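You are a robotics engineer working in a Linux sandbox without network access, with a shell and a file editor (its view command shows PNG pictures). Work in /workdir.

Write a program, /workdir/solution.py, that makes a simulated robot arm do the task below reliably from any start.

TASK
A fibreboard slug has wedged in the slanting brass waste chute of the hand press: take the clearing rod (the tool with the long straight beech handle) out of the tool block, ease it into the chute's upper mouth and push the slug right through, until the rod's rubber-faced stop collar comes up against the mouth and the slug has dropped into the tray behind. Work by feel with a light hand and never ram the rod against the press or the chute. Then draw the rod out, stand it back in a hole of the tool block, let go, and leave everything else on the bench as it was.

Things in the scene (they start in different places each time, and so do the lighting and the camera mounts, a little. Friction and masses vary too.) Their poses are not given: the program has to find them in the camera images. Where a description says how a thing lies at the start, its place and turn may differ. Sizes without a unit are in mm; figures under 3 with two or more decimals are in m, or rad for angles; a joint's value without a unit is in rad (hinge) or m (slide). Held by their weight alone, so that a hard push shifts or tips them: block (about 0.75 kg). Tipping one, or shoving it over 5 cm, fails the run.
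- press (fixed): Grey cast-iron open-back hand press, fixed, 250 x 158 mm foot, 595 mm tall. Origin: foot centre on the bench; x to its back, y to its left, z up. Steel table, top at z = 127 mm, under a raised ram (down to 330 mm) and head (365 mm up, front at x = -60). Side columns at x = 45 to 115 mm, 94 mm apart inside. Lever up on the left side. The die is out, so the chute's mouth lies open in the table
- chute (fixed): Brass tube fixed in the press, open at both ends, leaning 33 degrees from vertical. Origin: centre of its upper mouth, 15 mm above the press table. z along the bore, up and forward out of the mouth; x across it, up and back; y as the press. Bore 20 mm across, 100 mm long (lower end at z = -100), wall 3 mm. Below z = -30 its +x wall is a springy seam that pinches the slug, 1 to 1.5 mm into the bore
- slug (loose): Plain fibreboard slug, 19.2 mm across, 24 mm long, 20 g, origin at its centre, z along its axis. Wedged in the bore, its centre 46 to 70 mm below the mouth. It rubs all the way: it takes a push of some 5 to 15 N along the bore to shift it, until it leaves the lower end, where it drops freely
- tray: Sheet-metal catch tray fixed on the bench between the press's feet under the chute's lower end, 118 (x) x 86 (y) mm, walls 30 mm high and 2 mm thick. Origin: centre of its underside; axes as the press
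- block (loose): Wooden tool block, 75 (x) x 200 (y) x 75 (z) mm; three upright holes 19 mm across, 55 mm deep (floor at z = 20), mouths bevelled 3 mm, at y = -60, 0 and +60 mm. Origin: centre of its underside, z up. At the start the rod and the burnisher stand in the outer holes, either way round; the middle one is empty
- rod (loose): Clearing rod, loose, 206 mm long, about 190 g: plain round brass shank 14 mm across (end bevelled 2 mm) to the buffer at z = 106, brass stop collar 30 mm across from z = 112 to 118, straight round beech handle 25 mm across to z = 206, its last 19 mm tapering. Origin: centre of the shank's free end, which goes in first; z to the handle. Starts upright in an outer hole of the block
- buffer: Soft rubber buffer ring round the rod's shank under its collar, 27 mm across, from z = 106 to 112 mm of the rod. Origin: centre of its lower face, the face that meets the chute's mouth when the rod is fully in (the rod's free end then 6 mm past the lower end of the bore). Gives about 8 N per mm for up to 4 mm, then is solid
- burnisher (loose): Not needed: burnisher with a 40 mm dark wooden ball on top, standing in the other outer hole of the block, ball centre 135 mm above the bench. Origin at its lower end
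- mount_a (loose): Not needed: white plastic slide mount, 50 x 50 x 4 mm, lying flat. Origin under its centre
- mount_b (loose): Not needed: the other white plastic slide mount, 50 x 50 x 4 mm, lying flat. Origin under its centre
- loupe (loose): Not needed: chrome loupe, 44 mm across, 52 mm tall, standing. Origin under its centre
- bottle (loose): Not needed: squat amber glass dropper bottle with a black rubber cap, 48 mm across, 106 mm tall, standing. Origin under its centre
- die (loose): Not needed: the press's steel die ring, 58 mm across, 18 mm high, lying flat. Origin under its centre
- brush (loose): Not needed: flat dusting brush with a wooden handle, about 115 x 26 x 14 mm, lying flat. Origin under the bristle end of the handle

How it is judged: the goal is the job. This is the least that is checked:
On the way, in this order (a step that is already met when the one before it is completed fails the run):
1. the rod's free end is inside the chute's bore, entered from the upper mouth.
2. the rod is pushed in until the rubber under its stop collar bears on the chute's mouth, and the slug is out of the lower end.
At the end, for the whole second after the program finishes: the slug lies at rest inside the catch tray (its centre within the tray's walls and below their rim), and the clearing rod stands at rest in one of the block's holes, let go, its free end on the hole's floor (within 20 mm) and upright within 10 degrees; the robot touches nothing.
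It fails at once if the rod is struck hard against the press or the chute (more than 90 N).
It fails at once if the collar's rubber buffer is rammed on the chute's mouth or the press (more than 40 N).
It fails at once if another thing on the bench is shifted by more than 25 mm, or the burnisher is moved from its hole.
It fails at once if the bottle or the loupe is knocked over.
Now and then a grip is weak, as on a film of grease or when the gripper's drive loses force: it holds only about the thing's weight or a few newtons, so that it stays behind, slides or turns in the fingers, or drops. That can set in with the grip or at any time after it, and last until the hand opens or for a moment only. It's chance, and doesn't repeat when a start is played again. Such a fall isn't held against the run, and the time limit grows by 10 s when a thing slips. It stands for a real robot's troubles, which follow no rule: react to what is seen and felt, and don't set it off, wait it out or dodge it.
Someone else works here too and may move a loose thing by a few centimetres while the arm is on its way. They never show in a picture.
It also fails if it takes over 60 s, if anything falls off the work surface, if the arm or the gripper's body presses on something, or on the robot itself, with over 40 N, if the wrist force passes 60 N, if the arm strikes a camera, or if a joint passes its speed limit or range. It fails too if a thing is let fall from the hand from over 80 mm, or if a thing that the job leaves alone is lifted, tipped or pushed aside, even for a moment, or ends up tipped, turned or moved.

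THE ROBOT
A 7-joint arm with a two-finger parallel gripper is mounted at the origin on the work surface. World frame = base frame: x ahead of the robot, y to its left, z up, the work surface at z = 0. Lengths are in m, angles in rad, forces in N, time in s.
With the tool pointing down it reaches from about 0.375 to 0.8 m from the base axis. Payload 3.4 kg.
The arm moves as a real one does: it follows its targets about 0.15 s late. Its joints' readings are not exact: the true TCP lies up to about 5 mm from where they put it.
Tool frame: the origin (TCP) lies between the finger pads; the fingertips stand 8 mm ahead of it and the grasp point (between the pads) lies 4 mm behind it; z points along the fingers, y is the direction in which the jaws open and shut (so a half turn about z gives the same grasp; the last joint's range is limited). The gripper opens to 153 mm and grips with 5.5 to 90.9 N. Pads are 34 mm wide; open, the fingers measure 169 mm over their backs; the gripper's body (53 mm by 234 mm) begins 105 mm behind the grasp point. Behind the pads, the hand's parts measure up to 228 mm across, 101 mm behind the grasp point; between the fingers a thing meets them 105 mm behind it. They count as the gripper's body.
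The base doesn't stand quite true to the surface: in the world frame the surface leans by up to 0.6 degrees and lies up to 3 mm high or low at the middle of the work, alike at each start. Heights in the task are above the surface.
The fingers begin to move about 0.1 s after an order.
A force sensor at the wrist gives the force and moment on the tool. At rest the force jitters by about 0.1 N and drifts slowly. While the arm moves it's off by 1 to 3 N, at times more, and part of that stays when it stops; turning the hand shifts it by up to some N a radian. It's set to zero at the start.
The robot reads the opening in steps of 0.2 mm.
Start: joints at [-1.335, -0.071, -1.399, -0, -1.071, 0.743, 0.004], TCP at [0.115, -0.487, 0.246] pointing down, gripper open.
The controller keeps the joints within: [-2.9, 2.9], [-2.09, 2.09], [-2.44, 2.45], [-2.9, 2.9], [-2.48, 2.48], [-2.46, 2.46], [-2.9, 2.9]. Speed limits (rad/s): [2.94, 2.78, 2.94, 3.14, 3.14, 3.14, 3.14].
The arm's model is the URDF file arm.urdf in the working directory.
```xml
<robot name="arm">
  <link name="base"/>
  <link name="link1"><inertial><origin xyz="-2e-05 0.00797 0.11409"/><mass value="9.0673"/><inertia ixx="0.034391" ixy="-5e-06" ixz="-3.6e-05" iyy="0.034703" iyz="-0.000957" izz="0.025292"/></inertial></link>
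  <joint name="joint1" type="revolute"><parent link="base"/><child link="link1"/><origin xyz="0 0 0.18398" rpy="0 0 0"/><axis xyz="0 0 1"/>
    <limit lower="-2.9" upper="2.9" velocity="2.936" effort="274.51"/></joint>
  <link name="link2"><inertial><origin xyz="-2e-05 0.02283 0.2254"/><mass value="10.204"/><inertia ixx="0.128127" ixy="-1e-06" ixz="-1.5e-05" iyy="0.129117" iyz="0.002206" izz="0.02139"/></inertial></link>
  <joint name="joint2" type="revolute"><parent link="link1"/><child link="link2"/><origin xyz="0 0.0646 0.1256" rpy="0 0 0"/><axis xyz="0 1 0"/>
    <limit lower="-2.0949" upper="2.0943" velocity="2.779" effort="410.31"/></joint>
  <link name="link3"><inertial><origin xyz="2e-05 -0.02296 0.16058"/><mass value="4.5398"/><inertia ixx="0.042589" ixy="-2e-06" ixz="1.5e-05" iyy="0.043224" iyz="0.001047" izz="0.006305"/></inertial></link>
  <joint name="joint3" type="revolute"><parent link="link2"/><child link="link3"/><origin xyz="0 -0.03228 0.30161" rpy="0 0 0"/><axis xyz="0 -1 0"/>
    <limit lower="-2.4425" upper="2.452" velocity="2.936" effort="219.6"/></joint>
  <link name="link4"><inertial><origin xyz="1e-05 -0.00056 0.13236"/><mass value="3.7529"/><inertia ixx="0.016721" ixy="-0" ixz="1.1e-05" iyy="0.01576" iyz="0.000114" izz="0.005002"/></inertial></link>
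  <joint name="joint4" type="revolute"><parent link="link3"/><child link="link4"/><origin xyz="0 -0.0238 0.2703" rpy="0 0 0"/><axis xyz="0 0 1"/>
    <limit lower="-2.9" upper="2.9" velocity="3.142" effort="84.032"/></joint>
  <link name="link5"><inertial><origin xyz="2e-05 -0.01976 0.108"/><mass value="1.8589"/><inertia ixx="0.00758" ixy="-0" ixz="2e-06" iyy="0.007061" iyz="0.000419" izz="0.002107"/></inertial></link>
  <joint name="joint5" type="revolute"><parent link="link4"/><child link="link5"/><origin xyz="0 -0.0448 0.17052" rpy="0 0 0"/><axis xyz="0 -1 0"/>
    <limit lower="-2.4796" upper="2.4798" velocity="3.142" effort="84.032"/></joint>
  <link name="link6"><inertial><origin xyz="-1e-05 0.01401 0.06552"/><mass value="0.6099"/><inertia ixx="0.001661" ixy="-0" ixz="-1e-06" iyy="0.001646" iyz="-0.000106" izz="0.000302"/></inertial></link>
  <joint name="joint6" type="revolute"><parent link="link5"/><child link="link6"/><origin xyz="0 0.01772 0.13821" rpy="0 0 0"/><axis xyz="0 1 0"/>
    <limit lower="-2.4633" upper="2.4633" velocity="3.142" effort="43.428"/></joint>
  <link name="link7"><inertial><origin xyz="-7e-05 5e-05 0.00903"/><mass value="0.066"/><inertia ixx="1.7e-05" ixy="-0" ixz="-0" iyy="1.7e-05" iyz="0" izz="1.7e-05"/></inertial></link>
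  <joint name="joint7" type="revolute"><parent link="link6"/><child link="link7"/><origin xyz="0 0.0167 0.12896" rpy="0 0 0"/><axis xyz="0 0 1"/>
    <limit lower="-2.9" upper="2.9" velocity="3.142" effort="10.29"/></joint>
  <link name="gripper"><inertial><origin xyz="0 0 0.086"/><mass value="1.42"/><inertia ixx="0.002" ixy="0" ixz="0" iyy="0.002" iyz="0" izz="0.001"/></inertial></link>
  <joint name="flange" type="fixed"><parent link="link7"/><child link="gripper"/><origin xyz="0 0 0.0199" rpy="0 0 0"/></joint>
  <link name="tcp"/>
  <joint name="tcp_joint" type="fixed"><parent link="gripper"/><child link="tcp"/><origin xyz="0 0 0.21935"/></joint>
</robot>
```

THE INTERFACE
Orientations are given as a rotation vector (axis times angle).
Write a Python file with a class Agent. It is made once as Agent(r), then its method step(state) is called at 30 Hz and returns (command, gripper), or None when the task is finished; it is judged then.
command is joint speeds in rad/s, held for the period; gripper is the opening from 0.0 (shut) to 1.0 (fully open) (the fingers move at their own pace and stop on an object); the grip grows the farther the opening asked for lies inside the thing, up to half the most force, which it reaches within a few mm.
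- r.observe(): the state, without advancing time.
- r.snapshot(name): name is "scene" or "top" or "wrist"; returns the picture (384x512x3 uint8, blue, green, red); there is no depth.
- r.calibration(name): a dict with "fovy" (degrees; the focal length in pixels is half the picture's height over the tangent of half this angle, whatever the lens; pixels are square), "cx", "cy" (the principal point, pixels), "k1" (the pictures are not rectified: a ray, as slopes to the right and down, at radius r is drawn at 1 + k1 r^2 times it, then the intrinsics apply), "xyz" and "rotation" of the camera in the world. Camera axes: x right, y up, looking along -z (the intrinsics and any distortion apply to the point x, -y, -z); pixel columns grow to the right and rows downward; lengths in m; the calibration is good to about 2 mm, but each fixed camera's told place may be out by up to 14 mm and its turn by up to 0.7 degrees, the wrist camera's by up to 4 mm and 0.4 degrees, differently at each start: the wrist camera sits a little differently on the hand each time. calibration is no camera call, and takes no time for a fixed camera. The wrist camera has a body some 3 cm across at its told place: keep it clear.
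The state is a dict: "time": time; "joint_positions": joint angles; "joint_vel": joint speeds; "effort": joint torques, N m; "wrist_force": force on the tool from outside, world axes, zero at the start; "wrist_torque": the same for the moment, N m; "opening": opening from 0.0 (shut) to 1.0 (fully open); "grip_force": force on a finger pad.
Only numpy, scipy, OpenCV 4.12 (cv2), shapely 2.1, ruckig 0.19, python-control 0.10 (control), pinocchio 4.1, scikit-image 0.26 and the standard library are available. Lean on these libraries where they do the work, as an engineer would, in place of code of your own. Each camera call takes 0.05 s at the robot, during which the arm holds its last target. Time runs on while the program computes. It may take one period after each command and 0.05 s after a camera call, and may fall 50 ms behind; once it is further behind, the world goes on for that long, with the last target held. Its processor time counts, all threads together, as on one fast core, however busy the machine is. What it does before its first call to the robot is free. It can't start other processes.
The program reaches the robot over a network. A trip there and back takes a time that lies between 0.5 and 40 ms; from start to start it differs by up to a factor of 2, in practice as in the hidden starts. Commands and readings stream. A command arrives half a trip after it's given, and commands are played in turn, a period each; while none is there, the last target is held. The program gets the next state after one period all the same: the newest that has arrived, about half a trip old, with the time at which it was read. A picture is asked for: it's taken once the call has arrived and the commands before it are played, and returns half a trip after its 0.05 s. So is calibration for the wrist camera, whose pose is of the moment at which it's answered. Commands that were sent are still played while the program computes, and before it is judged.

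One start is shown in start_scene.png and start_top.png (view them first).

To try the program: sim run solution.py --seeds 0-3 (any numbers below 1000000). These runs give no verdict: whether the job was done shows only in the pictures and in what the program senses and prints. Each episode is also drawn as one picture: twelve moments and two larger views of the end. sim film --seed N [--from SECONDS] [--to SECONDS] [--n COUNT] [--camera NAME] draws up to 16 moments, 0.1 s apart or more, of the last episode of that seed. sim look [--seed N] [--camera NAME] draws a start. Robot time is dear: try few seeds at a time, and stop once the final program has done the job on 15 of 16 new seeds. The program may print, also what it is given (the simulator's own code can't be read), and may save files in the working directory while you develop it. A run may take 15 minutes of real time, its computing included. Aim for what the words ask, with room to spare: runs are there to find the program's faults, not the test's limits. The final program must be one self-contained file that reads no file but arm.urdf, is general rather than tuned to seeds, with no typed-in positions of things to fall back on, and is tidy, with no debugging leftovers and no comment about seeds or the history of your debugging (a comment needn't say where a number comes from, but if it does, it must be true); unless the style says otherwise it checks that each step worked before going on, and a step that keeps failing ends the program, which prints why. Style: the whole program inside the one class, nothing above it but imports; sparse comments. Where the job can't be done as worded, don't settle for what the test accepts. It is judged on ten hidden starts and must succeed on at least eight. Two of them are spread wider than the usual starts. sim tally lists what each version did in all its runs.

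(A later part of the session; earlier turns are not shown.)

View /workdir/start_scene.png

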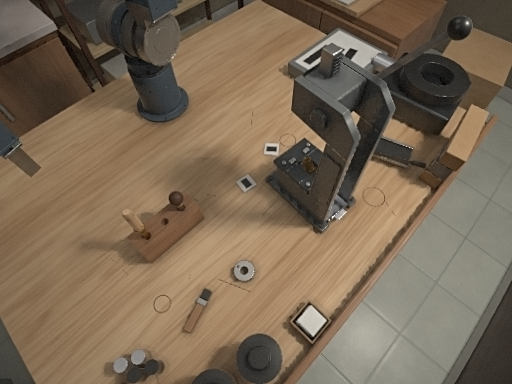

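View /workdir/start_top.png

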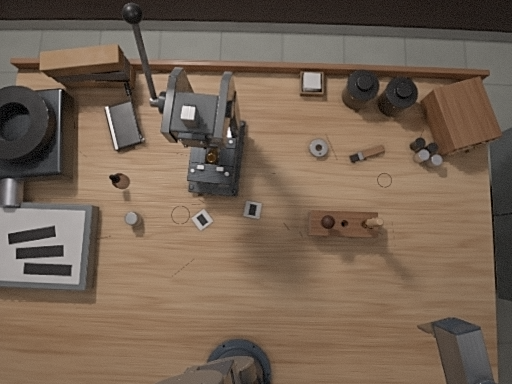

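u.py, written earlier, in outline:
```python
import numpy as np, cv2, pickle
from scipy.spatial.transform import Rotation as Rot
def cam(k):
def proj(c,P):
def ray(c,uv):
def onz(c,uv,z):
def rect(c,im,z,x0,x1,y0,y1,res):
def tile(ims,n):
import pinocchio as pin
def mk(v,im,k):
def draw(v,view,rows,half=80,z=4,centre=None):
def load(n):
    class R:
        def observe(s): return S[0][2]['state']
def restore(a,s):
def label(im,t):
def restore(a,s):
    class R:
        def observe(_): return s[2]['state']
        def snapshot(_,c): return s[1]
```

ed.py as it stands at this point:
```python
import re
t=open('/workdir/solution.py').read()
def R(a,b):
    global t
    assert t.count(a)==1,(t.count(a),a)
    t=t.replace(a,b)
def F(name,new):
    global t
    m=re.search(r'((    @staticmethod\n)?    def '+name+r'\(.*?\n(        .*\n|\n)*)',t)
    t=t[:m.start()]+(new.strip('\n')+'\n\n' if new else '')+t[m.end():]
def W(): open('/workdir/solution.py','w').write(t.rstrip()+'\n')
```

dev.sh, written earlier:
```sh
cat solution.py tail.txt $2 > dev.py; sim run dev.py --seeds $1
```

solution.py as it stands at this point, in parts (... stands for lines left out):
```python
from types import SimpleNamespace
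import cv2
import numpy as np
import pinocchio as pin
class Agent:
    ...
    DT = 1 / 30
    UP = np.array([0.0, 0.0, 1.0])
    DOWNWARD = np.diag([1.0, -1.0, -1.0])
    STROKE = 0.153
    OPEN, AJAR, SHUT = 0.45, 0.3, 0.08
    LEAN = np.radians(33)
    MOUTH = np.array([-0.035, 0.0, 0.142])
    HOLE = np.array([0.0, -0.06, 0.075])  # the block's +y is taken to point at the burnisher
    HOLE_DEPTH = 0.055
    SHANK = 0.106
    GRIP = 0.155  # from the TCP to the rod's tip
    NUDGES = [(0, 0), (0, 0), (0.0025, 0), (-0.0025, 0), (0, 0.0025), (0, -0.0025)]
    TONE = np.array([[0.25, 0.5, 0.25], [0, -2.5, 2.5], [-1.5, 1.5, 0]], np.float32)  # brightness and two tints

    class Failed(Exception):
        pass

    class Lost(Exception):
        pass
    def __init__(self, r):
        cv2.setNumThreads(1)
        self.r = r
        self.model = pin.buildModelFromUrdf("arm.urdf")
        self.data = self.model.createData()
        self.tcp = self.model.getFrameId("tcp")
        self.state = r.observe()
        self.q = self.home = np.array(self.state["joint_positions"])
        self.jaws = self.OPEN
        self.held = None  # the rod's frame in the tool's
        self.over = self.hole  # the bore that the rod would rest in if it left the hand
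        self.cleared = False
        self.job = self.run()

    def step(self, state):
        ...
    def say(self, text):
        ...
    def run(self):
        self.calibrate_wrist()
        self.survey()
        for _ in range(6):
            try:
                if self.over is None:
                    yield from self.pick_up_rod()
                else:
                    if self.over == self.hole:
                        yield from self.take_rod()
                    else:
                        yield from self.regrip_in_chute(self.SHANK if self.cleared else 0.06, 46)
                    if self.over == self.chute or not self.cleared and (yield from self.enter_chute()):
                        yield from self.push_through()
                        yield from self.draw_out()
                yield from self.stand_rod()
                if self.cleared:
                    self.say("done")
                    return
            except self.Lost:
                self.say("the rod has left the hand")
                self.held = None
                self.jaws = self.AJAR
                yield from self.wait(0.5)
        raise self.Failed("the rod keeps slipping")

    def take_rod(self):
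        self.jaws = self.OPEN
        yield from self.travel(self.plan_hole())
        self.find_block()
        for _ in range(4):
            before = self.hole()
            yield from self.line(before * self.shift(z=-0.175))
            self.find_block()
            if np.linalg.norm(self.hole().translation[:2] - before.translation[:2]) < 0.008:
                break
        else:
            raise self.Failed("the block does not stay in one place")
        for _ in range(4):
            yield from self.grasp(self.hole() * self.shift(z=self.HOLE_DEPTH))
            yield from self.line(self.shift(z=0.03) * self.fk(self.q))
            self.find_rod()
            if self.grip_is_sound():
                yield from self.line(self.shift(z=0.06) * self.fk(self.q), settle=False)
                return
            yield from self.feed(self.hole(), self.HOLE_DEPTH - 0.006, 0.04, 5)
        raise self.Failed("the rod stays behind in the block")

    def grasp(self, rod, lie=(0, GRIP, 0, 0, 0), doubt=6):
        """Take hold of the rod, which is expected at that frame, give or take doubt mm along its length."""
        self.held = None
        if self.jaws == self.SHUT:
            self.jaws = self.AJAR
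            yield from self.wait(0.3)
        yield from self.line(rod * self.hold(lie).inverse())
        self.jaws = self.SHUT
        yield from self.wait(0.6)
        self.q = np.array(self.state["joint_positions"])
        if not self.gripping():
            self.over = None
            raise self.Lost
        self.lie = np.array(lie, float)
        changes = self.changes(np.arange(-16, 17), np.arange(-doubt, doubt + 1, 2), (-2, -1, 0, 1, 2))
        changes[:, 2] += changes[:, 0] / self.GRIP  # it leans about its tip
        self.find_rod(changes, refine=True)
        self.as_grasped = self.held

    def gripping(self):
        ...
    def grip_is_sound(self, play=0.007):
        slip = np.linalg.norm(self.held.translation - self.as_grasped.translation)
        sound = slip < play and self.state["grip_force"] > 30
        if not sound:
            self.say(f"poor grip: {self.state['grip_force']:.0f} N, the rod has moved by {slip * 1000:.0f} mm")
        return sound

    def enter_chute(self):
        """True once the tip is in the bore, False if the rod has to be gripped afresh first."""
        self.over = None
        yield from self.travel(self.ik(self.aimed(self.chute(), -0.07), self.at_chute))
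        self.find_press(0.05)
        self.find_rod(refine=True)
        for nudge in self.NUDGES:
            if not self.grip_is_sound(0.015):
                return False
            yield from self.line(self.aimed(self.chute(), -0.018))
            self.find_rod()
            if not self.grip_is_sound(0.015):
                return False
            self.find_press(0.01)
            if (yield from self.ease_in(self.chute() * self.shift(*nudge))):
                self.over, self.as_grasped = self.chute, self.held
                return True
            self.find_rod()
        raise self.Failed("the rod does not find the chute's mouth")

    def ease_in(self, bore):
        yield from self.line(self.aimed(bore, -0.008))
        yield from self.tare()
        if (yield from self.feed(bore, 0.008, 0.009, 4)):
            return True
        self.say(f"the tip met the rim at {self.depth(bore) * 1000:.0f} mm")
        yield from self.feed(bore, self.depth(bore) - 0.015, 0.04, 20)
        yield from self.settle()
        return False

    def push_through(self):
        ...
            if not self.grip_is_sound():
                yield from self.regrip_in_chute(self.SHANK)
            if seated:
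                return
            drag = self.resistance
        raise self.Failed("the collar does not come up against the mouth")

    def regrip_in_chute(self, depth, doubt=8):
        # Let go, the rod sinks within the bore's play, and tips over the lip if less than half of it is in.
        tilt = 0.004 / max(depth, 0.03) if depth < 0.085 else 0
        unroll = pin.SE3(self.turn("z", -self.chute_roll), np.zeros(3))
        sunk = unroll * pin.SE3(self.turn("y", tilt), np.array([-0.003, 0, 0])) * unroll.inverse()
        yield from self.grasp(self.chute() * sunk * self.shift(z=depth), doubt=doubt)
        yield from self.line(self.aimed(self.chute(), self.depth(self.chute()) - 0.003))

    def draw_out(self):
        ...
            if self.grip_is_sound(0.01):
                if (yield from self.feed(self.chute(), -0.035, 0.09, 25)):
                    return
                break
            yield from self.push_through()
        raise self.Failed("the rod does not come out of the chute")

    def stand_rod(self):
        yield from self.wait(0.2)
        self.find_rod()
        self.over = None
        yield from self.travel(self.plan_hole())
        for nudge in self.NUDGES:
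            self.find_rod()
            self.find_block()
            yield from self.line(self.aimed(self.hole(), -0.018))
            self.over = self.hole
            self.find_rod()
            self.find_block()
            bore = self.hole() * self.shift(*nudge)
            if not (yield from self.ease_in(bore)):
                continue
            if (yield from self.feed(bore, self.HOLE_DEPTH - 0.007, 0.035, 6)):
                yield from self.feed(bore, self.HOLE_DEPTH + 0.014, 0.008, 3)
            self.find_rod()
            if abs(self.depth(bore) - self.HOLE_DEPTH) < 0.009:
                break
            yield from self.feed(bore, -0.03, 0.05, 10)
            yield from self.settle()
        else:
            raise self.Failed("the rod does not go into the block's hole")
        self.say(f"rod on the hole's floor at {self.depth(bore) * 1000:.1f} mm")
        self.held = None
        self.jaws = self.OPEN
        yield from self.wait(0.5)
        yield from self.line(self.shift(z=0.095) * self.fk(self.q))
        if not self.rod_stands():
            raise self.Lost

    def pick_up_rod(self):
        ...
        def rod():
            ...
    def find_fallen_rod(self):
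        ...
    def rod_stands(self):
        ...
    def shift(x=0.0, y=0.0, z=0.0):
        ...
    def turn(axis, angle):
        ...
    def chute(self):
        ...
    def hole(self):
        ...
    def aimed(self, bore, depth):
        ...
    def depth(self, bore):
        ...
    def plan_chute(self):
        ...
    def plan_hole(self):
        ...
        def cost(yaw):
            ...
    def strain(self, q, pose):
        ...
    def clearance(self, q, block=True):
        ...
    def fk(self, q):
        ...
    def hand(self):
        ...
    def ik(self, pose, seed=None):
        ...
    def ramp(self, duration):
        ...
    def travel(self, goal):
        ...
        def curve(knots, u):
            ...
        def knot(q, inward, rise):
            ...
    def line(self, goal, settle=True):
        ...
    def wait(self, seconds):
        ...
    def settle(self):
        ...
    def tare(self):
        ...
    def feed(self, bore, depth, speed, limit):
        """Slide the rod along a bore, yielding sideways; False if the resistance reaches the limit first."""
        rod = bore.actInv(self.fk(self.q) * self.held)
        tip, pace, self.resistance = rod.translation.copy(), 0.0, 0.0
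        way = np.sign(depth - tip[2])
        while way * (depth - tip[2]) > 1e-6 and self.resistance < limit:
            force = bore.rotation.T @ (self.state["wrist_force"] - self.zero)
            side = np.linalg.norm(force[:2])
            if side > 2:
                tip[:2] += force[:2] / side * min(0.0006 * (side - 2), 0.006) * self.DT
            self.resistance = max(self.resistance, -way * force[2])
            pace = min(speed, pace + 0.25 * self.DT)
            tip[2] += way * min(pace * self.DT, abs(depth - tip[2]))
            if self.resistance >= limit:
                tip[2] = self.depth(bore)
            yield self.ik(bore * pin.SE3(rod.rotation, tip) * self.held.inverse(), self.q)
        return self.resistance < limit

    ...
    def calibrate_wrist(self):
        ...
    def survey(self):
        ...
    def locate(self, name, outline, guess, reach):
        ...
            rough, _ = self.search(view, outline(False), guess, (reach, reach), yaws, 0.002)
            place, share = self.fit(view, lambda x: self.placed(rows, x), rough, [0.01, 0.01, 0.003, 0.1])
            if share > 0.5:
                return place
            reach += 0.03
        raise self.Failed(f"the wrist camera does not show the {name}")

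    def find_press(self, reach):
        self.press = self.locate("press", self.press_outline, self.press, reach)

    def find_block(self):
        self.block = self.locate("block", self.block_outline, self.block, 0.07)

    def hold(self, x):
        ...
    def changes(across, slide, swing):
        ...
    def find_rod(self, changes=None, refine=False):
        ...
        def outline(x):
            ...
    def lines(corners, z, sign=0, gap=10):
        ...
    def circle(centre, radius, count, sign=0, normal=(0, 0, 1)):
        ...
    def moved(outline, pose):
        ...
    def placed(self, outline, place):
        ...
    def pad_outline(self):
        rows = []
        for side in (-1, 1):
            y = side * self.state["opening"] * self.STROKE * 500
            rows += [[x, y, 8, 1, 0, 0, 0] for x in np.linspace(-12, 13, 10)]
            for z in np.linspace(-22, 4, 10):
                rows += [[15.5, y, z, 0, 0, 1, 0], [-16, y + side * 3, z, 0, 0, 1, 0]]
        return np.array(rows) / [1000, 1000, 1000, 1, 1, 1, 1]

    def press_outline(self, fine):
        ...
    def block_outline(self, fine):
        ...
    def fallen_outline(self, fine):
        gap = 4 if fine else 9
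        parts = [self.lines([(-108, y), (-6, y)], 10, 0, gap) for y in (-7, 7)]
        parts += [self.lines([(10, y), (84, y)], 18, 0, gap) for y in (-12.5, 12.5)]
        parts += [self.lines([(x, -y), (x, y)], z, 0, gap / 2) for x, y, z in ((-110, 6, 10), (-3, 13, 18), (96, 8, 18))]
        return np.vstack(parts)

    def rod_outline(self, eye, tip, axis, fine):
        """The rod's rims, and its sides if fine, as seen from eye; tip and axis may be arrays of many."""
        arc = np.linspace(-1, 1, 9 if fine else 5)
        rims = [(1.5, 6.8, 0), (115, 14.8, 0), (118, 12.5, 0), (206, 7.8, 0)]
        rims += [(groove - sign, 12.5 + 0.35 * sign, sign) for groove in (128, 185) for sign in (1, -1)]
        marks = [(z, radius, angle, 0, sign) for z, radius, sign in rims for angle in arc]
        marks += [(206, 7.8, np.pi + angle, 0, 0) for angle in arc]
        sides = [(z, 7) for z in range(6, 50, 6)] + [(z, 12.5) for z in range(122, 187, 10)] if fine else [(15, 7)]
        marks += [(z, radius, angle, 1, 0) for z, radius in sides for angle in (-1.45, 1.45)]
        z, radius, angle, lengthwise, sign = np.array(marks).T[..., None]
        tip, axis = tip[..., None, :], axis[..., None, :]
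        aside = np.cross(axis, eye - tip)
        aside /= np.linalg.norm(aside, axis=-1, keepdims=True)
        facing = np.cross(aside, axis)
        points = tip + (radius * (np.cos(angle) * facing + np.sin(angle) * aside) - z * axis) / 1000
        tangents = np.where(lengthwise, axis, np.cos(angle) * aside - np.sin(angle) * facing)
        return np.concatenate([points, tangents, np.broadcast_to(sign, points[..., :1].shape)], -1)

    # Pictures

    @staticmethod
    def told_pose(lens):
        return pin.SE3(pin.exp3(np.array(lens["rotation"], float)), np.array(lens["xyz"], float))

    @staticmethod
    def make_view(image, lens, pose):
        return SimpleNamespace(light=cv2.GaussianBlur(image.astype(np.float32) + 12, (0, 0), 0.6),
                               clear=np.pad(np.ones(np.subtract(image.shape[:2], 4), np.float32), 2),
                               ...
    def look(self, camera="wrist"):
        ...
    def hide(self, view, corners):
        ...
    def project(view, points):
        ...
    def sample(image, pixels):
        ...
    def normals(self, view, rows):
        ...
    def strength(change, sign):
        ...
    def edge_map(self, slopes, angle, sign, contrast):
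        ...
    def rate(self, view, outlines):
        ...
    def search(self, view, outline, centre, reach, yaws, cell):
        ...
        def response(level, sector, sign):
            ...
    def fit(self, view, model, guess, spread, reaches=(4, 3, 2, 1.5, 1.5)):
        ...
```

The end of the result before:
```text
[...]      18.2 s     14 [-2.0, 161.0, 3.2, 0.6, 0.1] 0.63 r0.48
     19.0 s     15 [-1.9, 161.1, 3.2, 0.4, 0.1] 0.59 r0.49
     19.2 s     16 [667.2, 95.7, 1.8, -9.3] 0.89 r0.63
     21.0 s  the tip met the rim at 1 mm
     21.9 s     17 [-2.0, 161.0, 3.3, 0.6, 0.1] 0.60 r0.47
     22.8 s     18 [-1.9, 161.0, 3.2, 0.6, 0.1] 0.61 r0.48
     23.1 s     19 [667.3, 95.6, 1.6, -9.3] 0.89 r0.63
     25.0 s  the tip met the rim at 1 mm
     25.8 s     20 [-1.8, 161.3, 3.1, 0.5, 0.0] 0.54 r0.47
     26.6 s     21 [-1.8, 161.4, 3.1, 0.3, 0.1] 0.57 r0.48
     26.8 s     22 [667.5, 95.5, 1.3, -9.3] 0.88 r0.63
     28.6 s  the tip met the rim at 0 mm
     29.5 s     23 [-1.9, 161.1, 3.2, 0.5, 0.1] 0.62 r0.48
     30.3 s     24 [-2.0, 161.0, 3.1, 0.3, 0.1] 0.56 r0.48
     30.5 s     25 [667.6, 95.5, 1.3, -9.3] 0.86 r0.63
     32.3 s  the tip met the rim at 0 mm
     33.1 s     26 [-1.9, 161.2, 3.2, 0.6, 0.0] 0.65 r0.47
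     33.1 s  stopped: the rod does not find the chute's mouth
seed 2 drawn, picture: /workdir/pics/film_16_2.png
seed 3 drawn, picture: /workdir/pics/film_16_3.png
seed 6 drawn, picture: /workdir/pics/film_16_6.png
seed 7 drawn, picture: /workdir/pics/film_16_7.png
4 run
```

```bash
cd /workdir; cat > rodv.py <<'E'
from u import *
import sys
out=[]
for arg in sys.argv[1:]:
    n,I=arg.split(':'); a,L,S=load(n)
    for i in map(int,I.split(',')):
        restore(a,S[i]); v=a.look('hand'); v.image=S[i][1]; r=a.hold(S[min(i+1,len(S)-1)][2]['lie']); o=a.rod_outline(v.eye,r.translation,r.rotation[:,2],False)
        out.append(label(draw(a,v,o,70,5,(243,205))[:,190:510],f'{n}:{i}'))
cv2.imwrite('d/rodv.png',tile(out,6))
E
python rodv.py 21380:5,8,14,15,17,19,21 28724:5,6,8,9,26
```

View /workdir/d/rodv.png

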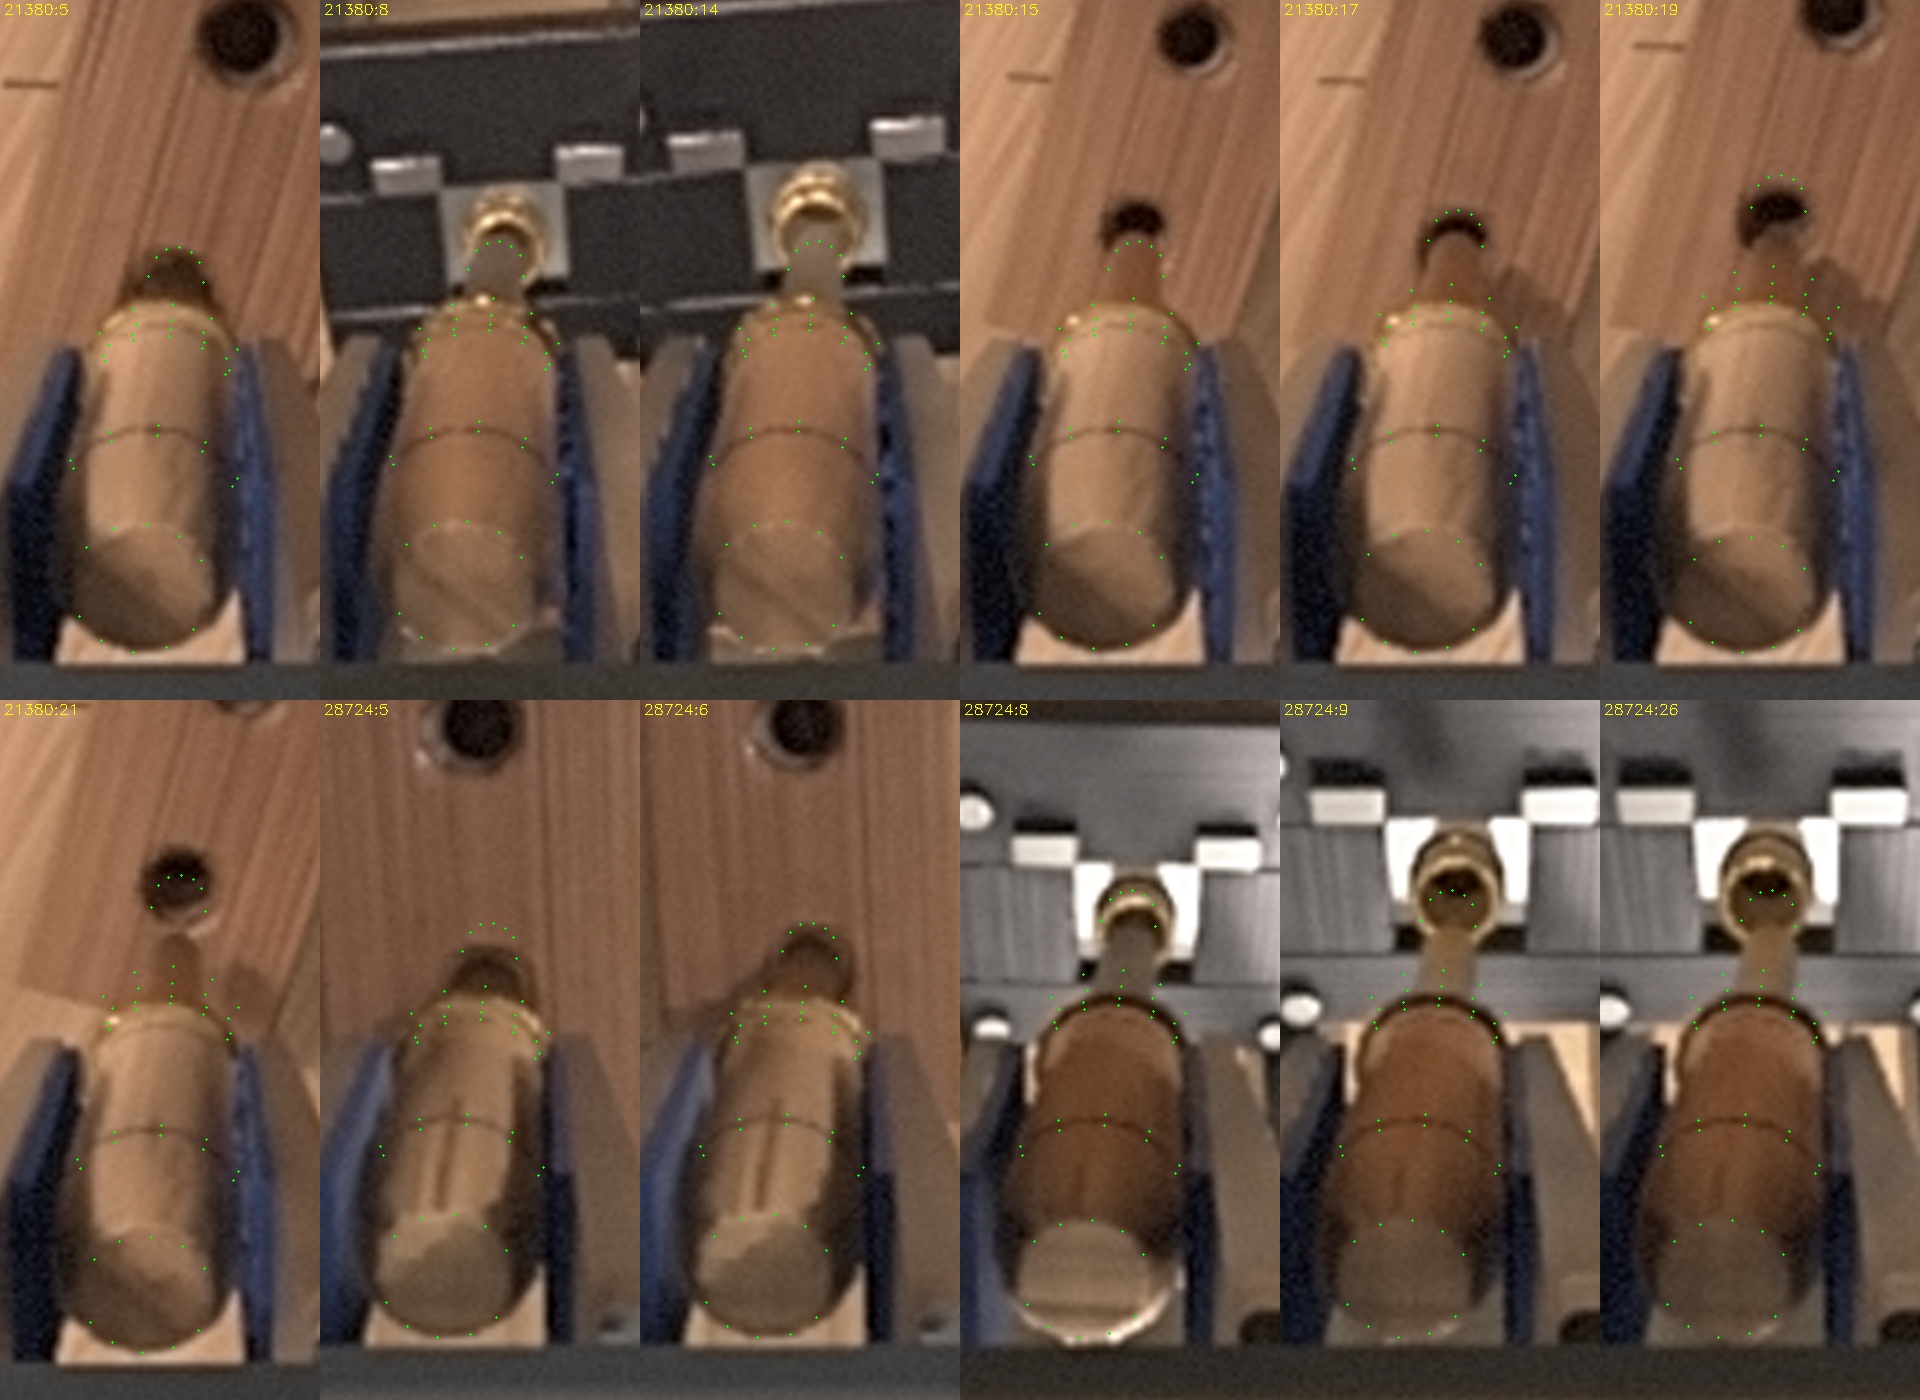

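```bash
cd /workdir; python - <<'E'
from ed import *
F('find_rod','''
    def groove_shift(self, view):
        """How many pixels the handle's dark groove is from where it should be; infinite if it is not near."""
        arc = self.rod_marks(view.eye, self.held.translation, self.held.rotation[:, 2],
                             [(self.GROOVE, 12.5, angle, 0, 0) for angle in np.linspace(-0.9, 0.9, 25)])
        steps = np.arange(-6, 6.01, 0.125)
        shade = np.log(self.sample(view.light, self.project(view, arc[:, None, :3]) + steps[:, None] * [0, 1]))
        shade = shade.mean((0, 2))
        darkness = (shade[:-32] + shade[32:]) / 2 - shade[16:-16]
        self.dk = darkness.max()
        return steps[16 + darkness.argmax()] if darkness.max() > 0.03 else np.inf

    def best_lie(self, view, changes):
        across, reach, swing, _, _ = (self.lie + changes).T
        axis = np.c_[-np.sin(swing), np.zeros_like(swing), np.cos(swing)]
        tip = np.outer(across, [1, 0, 0]) + reach[:, None] * axis
        end_on = np.linalg.norm(np.cross(axis, view.eye - tip), axis=1) < 0.025
        keep = (reach > 0.12) & (reach < 0.212) & (abs(across) < 0.022) & ~end_on | ~changes.any(1)
        doubt = 3 * abs(changes[:, 0]) + np.tanh(abs(changes[:, 1:3]) / [0.015, 0.1]) @ [0.03, 0.03]
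        scores = self.rate(view, self.rod_outline(view.eye, tip[keep], axis[keep], False)) - doubt[keep]
        return self.lie + changes[keep][scores.argmax()]

    def adopt(self, view, lie):
        self.lie, self.held = lie, self.hold(lie)
        shift = self.groove_shift(view)
        self.groove = shift if np.isfinite(shift) else 0

    def look_at_handle(self):
        """A view of the rod without the mouth of the bore that it is in, which looks much like its rims."""
        view = self.look("hand")
        if self.over is not None:
            rims = np.vstack([self.circle((0, 0, z), 15, 12) for z in (0, 60)])
            self.hide(view, self.moved(rims, self.hand().actInv(self.over()))[:, :3])
        return view

    def check_slide(self):
        """Inside a bore the rod can only slide lengthwise in the fingers."""
        view = self.look_at_handle()
        if abs(self.groove_shift(view) - self.groove) > 1.2:
            self.adopt(view, self.best_lie(view, self.changes(0, np.arange(-70, 71), 0)))

    def check_lie(self, doubted=False):
        """If the rod has moved in the fingers, measure it against three backgrounds, which cancel."""
        view = self.look("hand")
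        if not doubted and abs(self.groove_shift(view) - self.groove) < 0.8:
            return
        start, pictures = self.fk(self.q), [view.light]
        for x, y in ((-0.024, 0.016), (-0.024, -0.016)):
            yield from self.line(self.shift(z=0.02) * start * self.shift(x, y), settle=False)
            yield from self.wait(0.1)
            pictures.append(self.look("hand").light)
        view.light = np.median(pictures, 0)
        swung = self.changes(np.arange(-12, 13, 2), np.arange(-30, 55, 3), np.r_[-50:-9:2, 10:51:2])
        guess = self.best_lie(view, np.vstack([self.changes((-3, 0, 3), np.arange(-60, 61, 2), np.arange(-9, 10)), swung]))

        def outline(x):
            rod = self.hold(x)
            return self.rod_outline(view.eye, rod.translation, rod.rotation[:, 2], True)

        lie, _ = self.fit(view, outline, guess * [1, 1, 1, 0, 0], [0.001, 0.003, 0.008, 0.001, 0.004], (2, 1.5, 1.5))
        self.adopt(view, lie)
        yield from self.settle()
''')
F('rod_outline','''
    def rod_outline(self, eye, tip, axis, fine):
        arc = np.linspace(-1, 1, 9 if fine else 5)
        rims = [(1.5, 6.8, 0), (115, 14.8, 0), (118, 12.5, 0), (206, 7.8, 0),
                (self.GROOVE - 1, 12.85, 1), (self.GROOVE + 1, 12.15, -1)]
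        marks = [(z, radius, angle, 0, sign) for z, radius, sign in rims for angle in arc]
        marks += [(206, 7.8, np.pi + angle, 0, 0) for angle in arc]
        sides = [(z, 7) for z in range(6, 50, 6)] + [(z, 12.5) for z in range(122, 187, 10)] if fine else [(15, 7)]
        marks += [(z, radius, angle, 1, 0) for z, radius in sides for angle in (-1.45, 1.45)]
        return self.rod_marks(eye, tip, axis, marks)

    @staticmethod
    def rod_marks(eye, tip, axis, marks):
        """Outline rows at (z, radius, angle from the eye's side, lengthwise, sign), for one rod or many."""
        z, radius, angle, lengthwise, sign = np.array(marks).T[..., None]
        tip, axis = tip[..., None, :], axis[..., None, :]
        aside = np.cross(axis, eye - tip)
        aside /= np.linalg.norm(aside, axis=-1, keepdims=True)
        facing = np.cross(aside, axis)
        points = tip + (radius * (np.cos(angle) * facing + np.sin(angle) * aside) - z * axis) / 1000
        tangents = np.where(lengthwise, axis, np.cos(angle) * aside - np.sin(angle) * facing)
        return np.concatenate([points, tangents, np.broadcast_to(sign, points[..., :1].shape)], -1)
''')
R("    NUDGES =","    GROOVE = 185  # mm from the tip to the dark line round the handle\n    NUDGES =")
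R(''', doubt=6):
        """Take hold of the rod, which is expected at that frame, give or take doubt mm along its length."""''','''):
        """Take hold of the rod, which is expected at that frame."""''')
R('''np.arange(-16, 17), np.arange(-doubt, doubt + 1, 2), (-2, -1, 0, 1, 2))''','np.arange(-16, 16.1, 0.5), 0, 0)')
R('''        self.find_rod(changes, refine=True)
''','''        view = self.look_at_handle()
        self.adopt(view, self.best_lie(view, changes))
''')
R("depth, doubt=8)","depth)"); R(", doubt=doubt)",")"); R("else 0.06, 46)","else 0.06)")
F('enter_chute','''
    def enter_chute(self):
        """True once the tip is in the bore, False if the rod has to be gripped afresh first."""
        self.over = None
        yield from self.travel(self.ik(self.aimed(self.chute(), -0.07), self.at_chute))
        self.find_press(0.05)
        for attempt, nudge in enumerate(self.NUDGES):
            yield from self.check_lie(doubted=attempt == 1)
            if not self.grip_is_sound(0.02):
                return False
            yield from self.line(self.aimed(self.chute(), -0.018))
            self.find_press(0.01)
            if (yield from self.ease_in(self.chute() * self.shift(*nudge))):
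                self.over, self.as_grasped = self.chute, self.held
                return True
        raise self.Failed("the rod does not find the chute's mouth")
''')
R('''            self.find_rod()
            self.find_block()
            yield from self.line(self.aimed(self.hole(), -0.018))
            self.over = self.hole
            self.find_rod()
''','''            self.find_block()
            yield from self.check_lie(doubted=attempt == 1)
            yield from self.line(self.aimed(self.hole(), -0.018))
''')
R('''        for nudge in self.NUDGES:''','''        for attempt, nudge in enumerate(self.NUDGES):''')
R('''                continue
            if (yield from self.feed(bore, self.HOLE''','''                continue
            self.over = self.hole
            if (yield from self.feed(bore, self.HOLE''')
R('''        yield from self.wait(0.2)
        self.find_rod()
''','''        yield from self.check_lie()
''')
R("self.depth(bore) - 0.015, 0.04, 20)","self.depth(bore) - 0.025, 0.05, 20)")
import ed; ed.t=ed.t.replace("self.find_rod()","self.check_slide()")
W()
E
cat > a10.py <<'E'
from u import *
for n in '88660 98710 21380 28724 11565 2 0 1'.split():
    a,L,S=load(n); r=[]
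    for i in range(5,len(S)-2):
        restore(a,S[i]); 
        if i==5:
            a.lie=np.array([0,.155,0,0,0]); c=a.changes(np.arange(-16,16.1,.5),0,0); c[:,2]+=c[:,0]/.155; lie=a.best_lie(a.look_at_handle(),c); print(n,lie)
        a.lie=lie; a.held=a.hold(lie); v=a.look('hand'); g=a.groove_shift(v); r.append(f'{g:.1f}/{a.dk:.2f}/{1000*a.best_lie(v,a.changes(0,np.arange(-70,71),0))[1]:.0f}')
    print(' '.join(r[:22]))
E
python a10.py
```

```text
88660 [0.    0.155 0.    0.    0.   ]
0.2/0.10/154 0.2/0.11/154 0.1/0.14/154 0.1/0.15/154 0.1/0.15/154 0.1/0.14/154 0.1/0.17/154 0.6/0.14/154 0.5/0.18/154 0.5/0.16/154 0.2/0.11/154 0.2/0.10/154 0.1/0.10/154 0.2/0.10/154
98710 [-0.002   0.155  -0.0129  0.      0.    ]
0.1/0.14/155 0.0/0.12/155 0.2/0.14/155 0.1/0.14/154 0.1/0.14/155 0.2/0.14/155 0.1/0.15/155 0.9/0.16/154 0.8/0.16/153 0.9/0.15/154 0.6/0.11/156 0.6/0.11/154 0.6/0.11/154 0.6/0.10/155
21380 [-0.002   0.155  -0.0129  0.      0.    ]
0.0/0.10/154 0.0/0.10/155 0.1/0.11/155 0.1/0.11/155 0.0/0.11/156 0.0/0.11/156 0.0/0.10/155 0.2/0.11/154 0.2/0.12/154 0.1/0.11/155 0.1/0.11/154 0.1/0.11/155 0.1/0.10/154 0.1/0.11/154 0.1/0.11/154 0.1/0.10/154 0.1/0.10/155 0.0/0.10/155 0.0/0.10/155 0.1/0.10/155 0.1/0.10/155 0.1/0.09/154
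28724 [-0.002   0.155  -0.0129  0.      0.    ]
0.0/0.08/155 -0.1/0.09/155 0.2/0.12/154 0.2/0.12/154 0.2/0.12/154 0.2/0.12/154 0.2/0.12/154 0.2/0.13/154 0.2/0.12/154 0.2/0.13/154 0.2/0.12/154 0.2/0.13/154 0.2/0.13/154 0.2/0.13/154 0.2/0.12/154 0.2/0.12/154 0.2/0.13/154 0.2/0.12/154 0.2/0.12/154 0.2/0.12/154
11565 [-0.002   0.155  -0.0129  0.      0.    ]
0.1/0.12/155 0.1/0.12/155 0.2/0.13/155 0.1/0.13/155 0.2/0.13/155 0.2/0.13/155 0.2/0.13/155 0.6/0.15/154 0.6/0.15/153 0.6/0.14/154 0.4/0.11/154 0.4/0.10/154 0.4/0.11/154 0.5/0.11/154 0.9/0.11/153 0.2/0.10/153 0.2/0.10/156 0.2/0.10/155 0.2/0.11/156 0.6/0.10/153 0.2/0.09/155 0.2/0.10/153
2 [-0.0015  0.155  -0.0097  0.      0.    ]
0.1/0.10/153 0.1/0.10/155 0.1/0.14/154 0.1/0.15/156 0.1/0.14/155 0.1/0.13/156 0.5/0.16/154 0.4/0.14/154 0.2/0.10/155 0.2/0.11/155
0 [-0.0015  0.155  -0.0097  0.      0.    ]
0.2/0.12/155 -2.2/0.10/160 -1.8/0.06/159 -2.0/0.07/159 -2.0/0.06/159 -1.8/0.09/159 -1.4/0.13/158 -1.4/0.11/158 -1.5/0.11/159 -1.5/0.11/159
1 [0.0025 0.155  0.0161 0.     0.    ]
-0.2/0.13/155 -0.2/0.12/155 0.0/0.14/155 0.0/0.15/155 0.0/0.16/155 0.0/0.18/155 -0.2/0.12/155 -0.2/0.12/155
```

```bash
cd /workdir; python - <<'E'
from ed import *
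R("        self.dk = darkness.max()\n","")
R("self.groove) < 0.8","self.groove) <= 1.2")
R("HOLE_DEPTH = 0.055","HOLE_DEPTH = 0.058  # from where the wrist camera sees the block's top")
R("[[x, y, 8, 1, 0, 0, 0]","[[x, y, 6, 1, 0, 0, 0]")
R("[[15.5, y, z, 0, 0, 1, 0], [-16, y + side * 3, z, 0, 0, 1, 0]]","[[15.5, y, z, 0, 0, 1, 0], [-16, y + side * 3, z, 0, 0, 1, 0]]")
R("    NUDGES = [(0, 0), (0, 0), (0.0025, 0), (-0.0025, 0), (0, 0.0025), (0, -0.0025)]\n","")
F('enter_chute','''
    def enter_chute(self):
        self.over = None
        yield from self.travel(self.ik(self.aimed(self.chute(), -0.07), self.at_chute))
        return (yield from self.ease_in(self.chute, self.find_press, firmly=True))
''')
F('ease_in','''
    def ease_in(self, bore, find, firmly=False):
        """True once the tip is inside the bore, False if a firm grip is wanted and the rod has slipped."""
        nudge = np.zeros(2)
        find()
        for attempt, blind in enumerate(([0, 0], [0.0035, 0], [-0.007, 0], [0.0035, 0.003], [0, -0.006], [0, 0.003])):
            yield from self.check_lie(doubted=attempt == 1 and not nudge.any())
            if firmly and not self.grip_is_sound(0.02):
                return False
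            yield from self.line(self.aimed(bore(), -0.018))
            find()
            if self.has_slipped(self.look("hand")):
                continue
            aim = bore() * self.shift(*nudge)
            yield from self.line(self.aimed(aim, -0.008))
            yield from self.tare()
            if (yield from self.feed(aim, 0.008, 0.009, 4)):
                self.over, self.as_grasped = bore, self.held
                return True
            self.say(f"the tip met the rim at {self.depth(aim) * 1000:.0f} mm")
            side = self.felt(aim)[:2]
            nudge += 0.0025 * side / np.linalg.norm(side) if np.linalg.norm(side) > 2 else blind
            yield from self.feed(aim, self.depth(aim) - 0.025, 0.05, 20)
        raise self.Failed(f"the rod does not find its way into the {bore.__name__}")
''')
F('stand_rod','''
    def stand_rod(self):
        yield from self.check_lie()
        for _ in range(3):
            self.over = None
            yield from self.travel(self.plan_hole())
            yield from self.ease_in(self.hole, self.find_block)
            hole = self.hole()
            if (yield from self.feed(hole, self.HOLE_DEPTH - 0.007, 0.035, 6)):
                yield from self.feed(hole, self.HOLE_DEPTH + 0.014, 0.008, 3)
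            self.check_slide()
            if abs(self.depth(hole) - self.HOLE_DEPTH) < 0.01:
                break
            yield from self.feed(hole, -0.03, 0.05, 10)
        else:
            raise self.Failed("the rod does not reach the hole's floor")
        self.say(f"rod on the hole's floor at {self.depth(hole) * 1000:.1f} mm")
        self.held = None
        self.jaws = self.OPEN
        yield from self.wait(0.5)
        yield from self.line(self.shift(z=0.095) * self.fk(self.q))
        if not self.rod_stands():
            raise self.Lost
''')
R("    def feed(",'''    def felt(self, bore):
        return bore.rotation.T @ (self.state["wrist_force"] - self.zero)

    def feed(''')
R('''force = bore.rotation.T @ (self.state["wrist_force"] - self.zero)''','force = self.felt(bore)')
R("    def best_lie(",'''    def has_slipped(self, view):
        return abs(self.groove_shift(view) - self.groove) > 1.2

    def best_lie(''')
R("        if abs(self.groove_shift(view) - self.groove) > 1.2:","        if self.has_slipped(view):")
R("if not doubted and abs(self.groove_shift(view) - self.groove) <= 1.2:","if not (doubted or self.has_slipped(view)):")
R("def find_press(self, reach)","def find_press(self)"); R("self.press, reach)","self.press, 0.05)")
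W()
E
sed -i 's/^VERB = True/VERB = False/' tail.txt; python - <<'E'
s=open('/workdir/tail.txt').read()
s=s.replace("    def rate(","""    def adopt(s, v, lie):
        super().adopt(v, lie); s.say(f"   adopt {len(s.S)-1} {(lie*[1e3,1e3,57.3,1e3,57.3]).round(1).tolist()} r{s.rt:.2f} g{s.groove_shift(v):.1f}")
    def locate(s, *a):
        x = super().locate(*a); s.say(f"   {a[0]} {len(s.S)-1} {(x*[1e3,1e3,1e3,57.3]).round(1).tolist()} r{s.rt:.2f} s{s.sh:.2f}"); return x
    def rate(""").replace("        if VERB","        s.sh = sh\n        if VERB")
open('/workdir/tail.txt','w').write(s)
E
sh dev.sh 6-11
```

```text
seed 6: ran (32.04 s, 0.48 s of it while the program computed)
  peaks (forces smoothed over 0.04 s; joint_speed as a share of its limit): {'wrist_N': 13.53, 'joint_speed': 0.74}
  printed:
    log 21380
       search [ 0.641  0.048  0.    -0.07 ] 0.46
       search [ 0.458 -0.15   0.     0.209] 0.56
      3.0 s     block 3 [461.1, -148.7, 0.7, 13.3] r0.56 s0.75
      3.9 s     block 4 [461.2, -148.6, 1.4, 13.2] r0.56 s0.66
      5.8 s     adopt 5 [-1.5, 155.0, -0.6, 0.0, 0.0] r0.30 g0.4
      9.6 s     press 7 [650.2, 47.5, 2.6, -4.4] r0.65 s0.95
     10.9 s     press 9 [649.5, 48.2, 2.9, -4.3] r0.67 s0.90
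     19.4 s  collar on the mouth at 106.6 mm with 14 N, after a push of 7 N
     23.3 s     block 15 [460.4, -148.1, -2.4, 12.9] r0.56 s0.78
     24.4 s     block 17 [460.2, -147.7, -2.3, 13.0] r0.56 s0.76
     28.8 s  rod on the hole's floor at 53.5 mm
       stands 0.36
     30.7 s  done
seed 7: ran (33.07 s, 0.25 s of it while the program computed)
  peaks (forces smoothed over 0.04 s; joint_speed as a share of its limit): {'wrist_N': 13.93, 'joint_speed': 0.75}
  printed:
    log 28724
       search [ 0.656  0.099  0.    -0.14 ] 0.51
       search [ 0.518 -0.378  0.     0.07 ] 0.58
      2.6 s     block 3 [514.1, -380.0, 0.7, 2.7] r0.58 s0.81
      3.6 s     block 4 [514.1, -379.8, 1.2, 2.7] r0.60 s0.76
      5.4 s     adopt 5 [-1.5, 155.0, -0.6, 0.0, 0.0] r0.34 g0.1
     10.0 s     press 7 [666.4, 95.2, 2.4, -9.5] r0.59 s0.86
     11.3 s     press 9 [665.8, 95.6, 2.4, -9.3] r0.58 s0.81
     19.3 s  collar on the mouth at 104.3 mm with 13 N, after a push of 7 N
     24.0 s     block 15 [514.2, -380.3, 1.2, 2.6] r0.59 s0.85
     25.0 s     block 17 [514.4, -380.1, 1.4, 2.6] r0.59 s0.87
     29.9 s  rod on the hole's floor at 57.2 mm
       stands 0.38
     31.8 s  done
seed 8: ran (31.79 s, 0.53 s of it while the program computed)
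  peaks (forces smoothed over 0.04 s; joint_speed as a share of its limit): {'wrist_N': 13.31, 'joint_speed': 0.75}
  printed:
    log 39805
       search [0.707 0.024 0.    0.14 ] 0.56
       search [ 0.362 -0.357  0.     3.072] 0.61
      2.9 s     block 3 [362.2, -353.2, 0.8, 176.3] r0.56 s0.75
      3.9 s     block 4 [362.3, -353.0, 1.0, 176.4] r0.55 s0.66
      5.8 s     adopt 5 [0.5, 155.0, 0.2, 0.0, 0.0] r0.33 g-1.2
      9.2 s     press 7 [707.7, 32.7, 1.8, 9.8] r0.64 s0.94
     10.5 s     press 9 [707.7, 33.0, 2.6, 9.8] r0.63 s0.92
     19.0 s  collar on the mouth at 106.8 mm with 13 N, after a push of 7 N
     22.6 s     block 15 [362.1, -353.1, 1.1, 176.3] r0.56 s0.75
     23.7 s     block 17 [362.4, -353.0, 1.3, 176.4] r0.56 s0.76
     28.6 s  rod on the hole's floor at 57.4 mm
       stands 0.46
     30.4 s  done
seed 9: ran (32.25 s, 0.52 s of it while the program computed)
  peaks (forces smoothed over 0.04 s; joint_speed as a share of its limit): {'wrist_N': 14.26, 'joint_speed': 0.75}
  printed:
    log 04020
       search [0.71  0.069 0.    0.14 ] 0.57
       search [ 0.533 -0.234  0.     3.351] 0.57
      3.1 s     block 3 [517.7, -243.4, 4.0, 193.3] r0.50 s0.73
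      4.1 s     block 4 [518.3, -243.0, 2.5, 193.2] r0.44 s0.67
      6.0 s     adopt 5 [0.5, 155.0, 0.2, 0.0, 0.0] r0.32 g0.5
      9.5 s     press 7 [698.5, 63.4, 2.2, 9.5] r0.57 s0.95
     10.8 s     press 9 [698.7, 63.7, 3.0, 9.6] r0.59 s0.94
     19.4 s  collar on the mouth at 107.3 mm with 14 N, after a push of 8 N
     23.2 s     block 15 [520.0, -242.9, 1.1, 191.9] r0.43 s0.58
     24.4 s     block 17 [519.8, -242.7, 1.2, 192.2] r0.45 s0.62
     29.1 s  rod on the hole's floor at 56.0 mm
       stands 0.42
     30.9 s  done
seed 10: ran (35.98 s, 0.68 s of it while the program computed)
  peaks (forces smoothed over 0.04 s; joint_speed as a share of its limit): {'wrist_N': 15.8, 'joint_speed': 0.74}
  printed:
    log 01609
       search [ 0.632  0.114  0.    -0.209] 0.44
       search [ 0.518 -0.246  0.     0.349] 0.51
      2.5 s     block 3 [519.2, -250.9, 0.7, 19.4] r0.57 s0.73
      3.5 s     block 4 [519.3, -250.6, 0.2, 19.5] r0.57 s0.78
      5.4 s     adopt 5 [-0.5, 155.0, -0.2, 0.0, 0.0] r0.30 g0.2
     10.1 s     press 7 [636.1, 111.8, 3.6, -12.1] r0.62 s0.90
     11.7 s     adopt 10 [-0.9, 155.0, 4.1, 0.5, -0.0] r0.48 g0.0
     13.6 s     press 11 [636.2, 112.4, 3.7, -12.1] r0.65 s0.92
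     22.2 s  collar on the mouth at 107.0 mm with 15 N, after a push of 8 N
     27.1 s     block 17 [518.7, -251.3, 0.4, 19.0] r0.57 s0.78
     28.1 s     block 19 [518.6, -250.8, -0.5, 18.9] r0.55 s0.77
     32.8 s  rod on the hole's floor at 55.5 mm
       stands 0.37
     34.7 s  done
seed 11: ran (32.79 s, 0.38 s of it while the program computed)
  peaks (forces smoothed over 0.04 s; joint_speed as a share of its limit): {'wrist_N': 15.38, 'joint_speed': 0.75}
  printed:
    log 19785
       search [ 0.674 -0.03   0.    -0.279] 0.48
       search [ 0.419 -0.426  0.     0.209] 0.6
      2.8 s     block 3 [430.8, -428.2, 0.2, 13.0] r0.63 s0.72
      3.8 s     block 4 [430.9, -428.1, 0.6, 13.1] r0.63 s0.75
      5.6 s     adopt 5 [-0.5, 155.0, -0.2, 0.0, 0.0] r0.32 g-1.0
     10.0 s     press 7 [694.3, -34.2, 3.3, -16.3] r0.60 s0.92
     11.4 s     press 9 [693.8, -34.0, 3.3, -16.1] r0.65 s0.92
     19.9 s  collar on the mouth at 106.4 mm with 15 N, after a push of 8 N
     24.1 s     block 15 [430.1, -427.3, -3.2, 12.6] r0.60 s0.90
     25.2 s     block 17 [429.8, -427.2, -3.2, 12.6] r0.61 s0.84
     29.6 s  rod on the hole's floor at 53.2 mm
       stands 0.4
     31.5 s  done
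seed 6 drawn, picture: /workdir/pics/film_22_6.png
seed 7 drawn, picture: /workdir/pics/film_22_7.png
seed 8 drawn, picture: /workdir/pics/film_22_8.png
seed 9 drawn, picture: /workdir/pics/film_22_9.png
seed 10 drawn, picture: /workdir/pics/film_22_10.png
seed 11 drawn, picture: /workdir/pics/film_22_11.png
6 run
```

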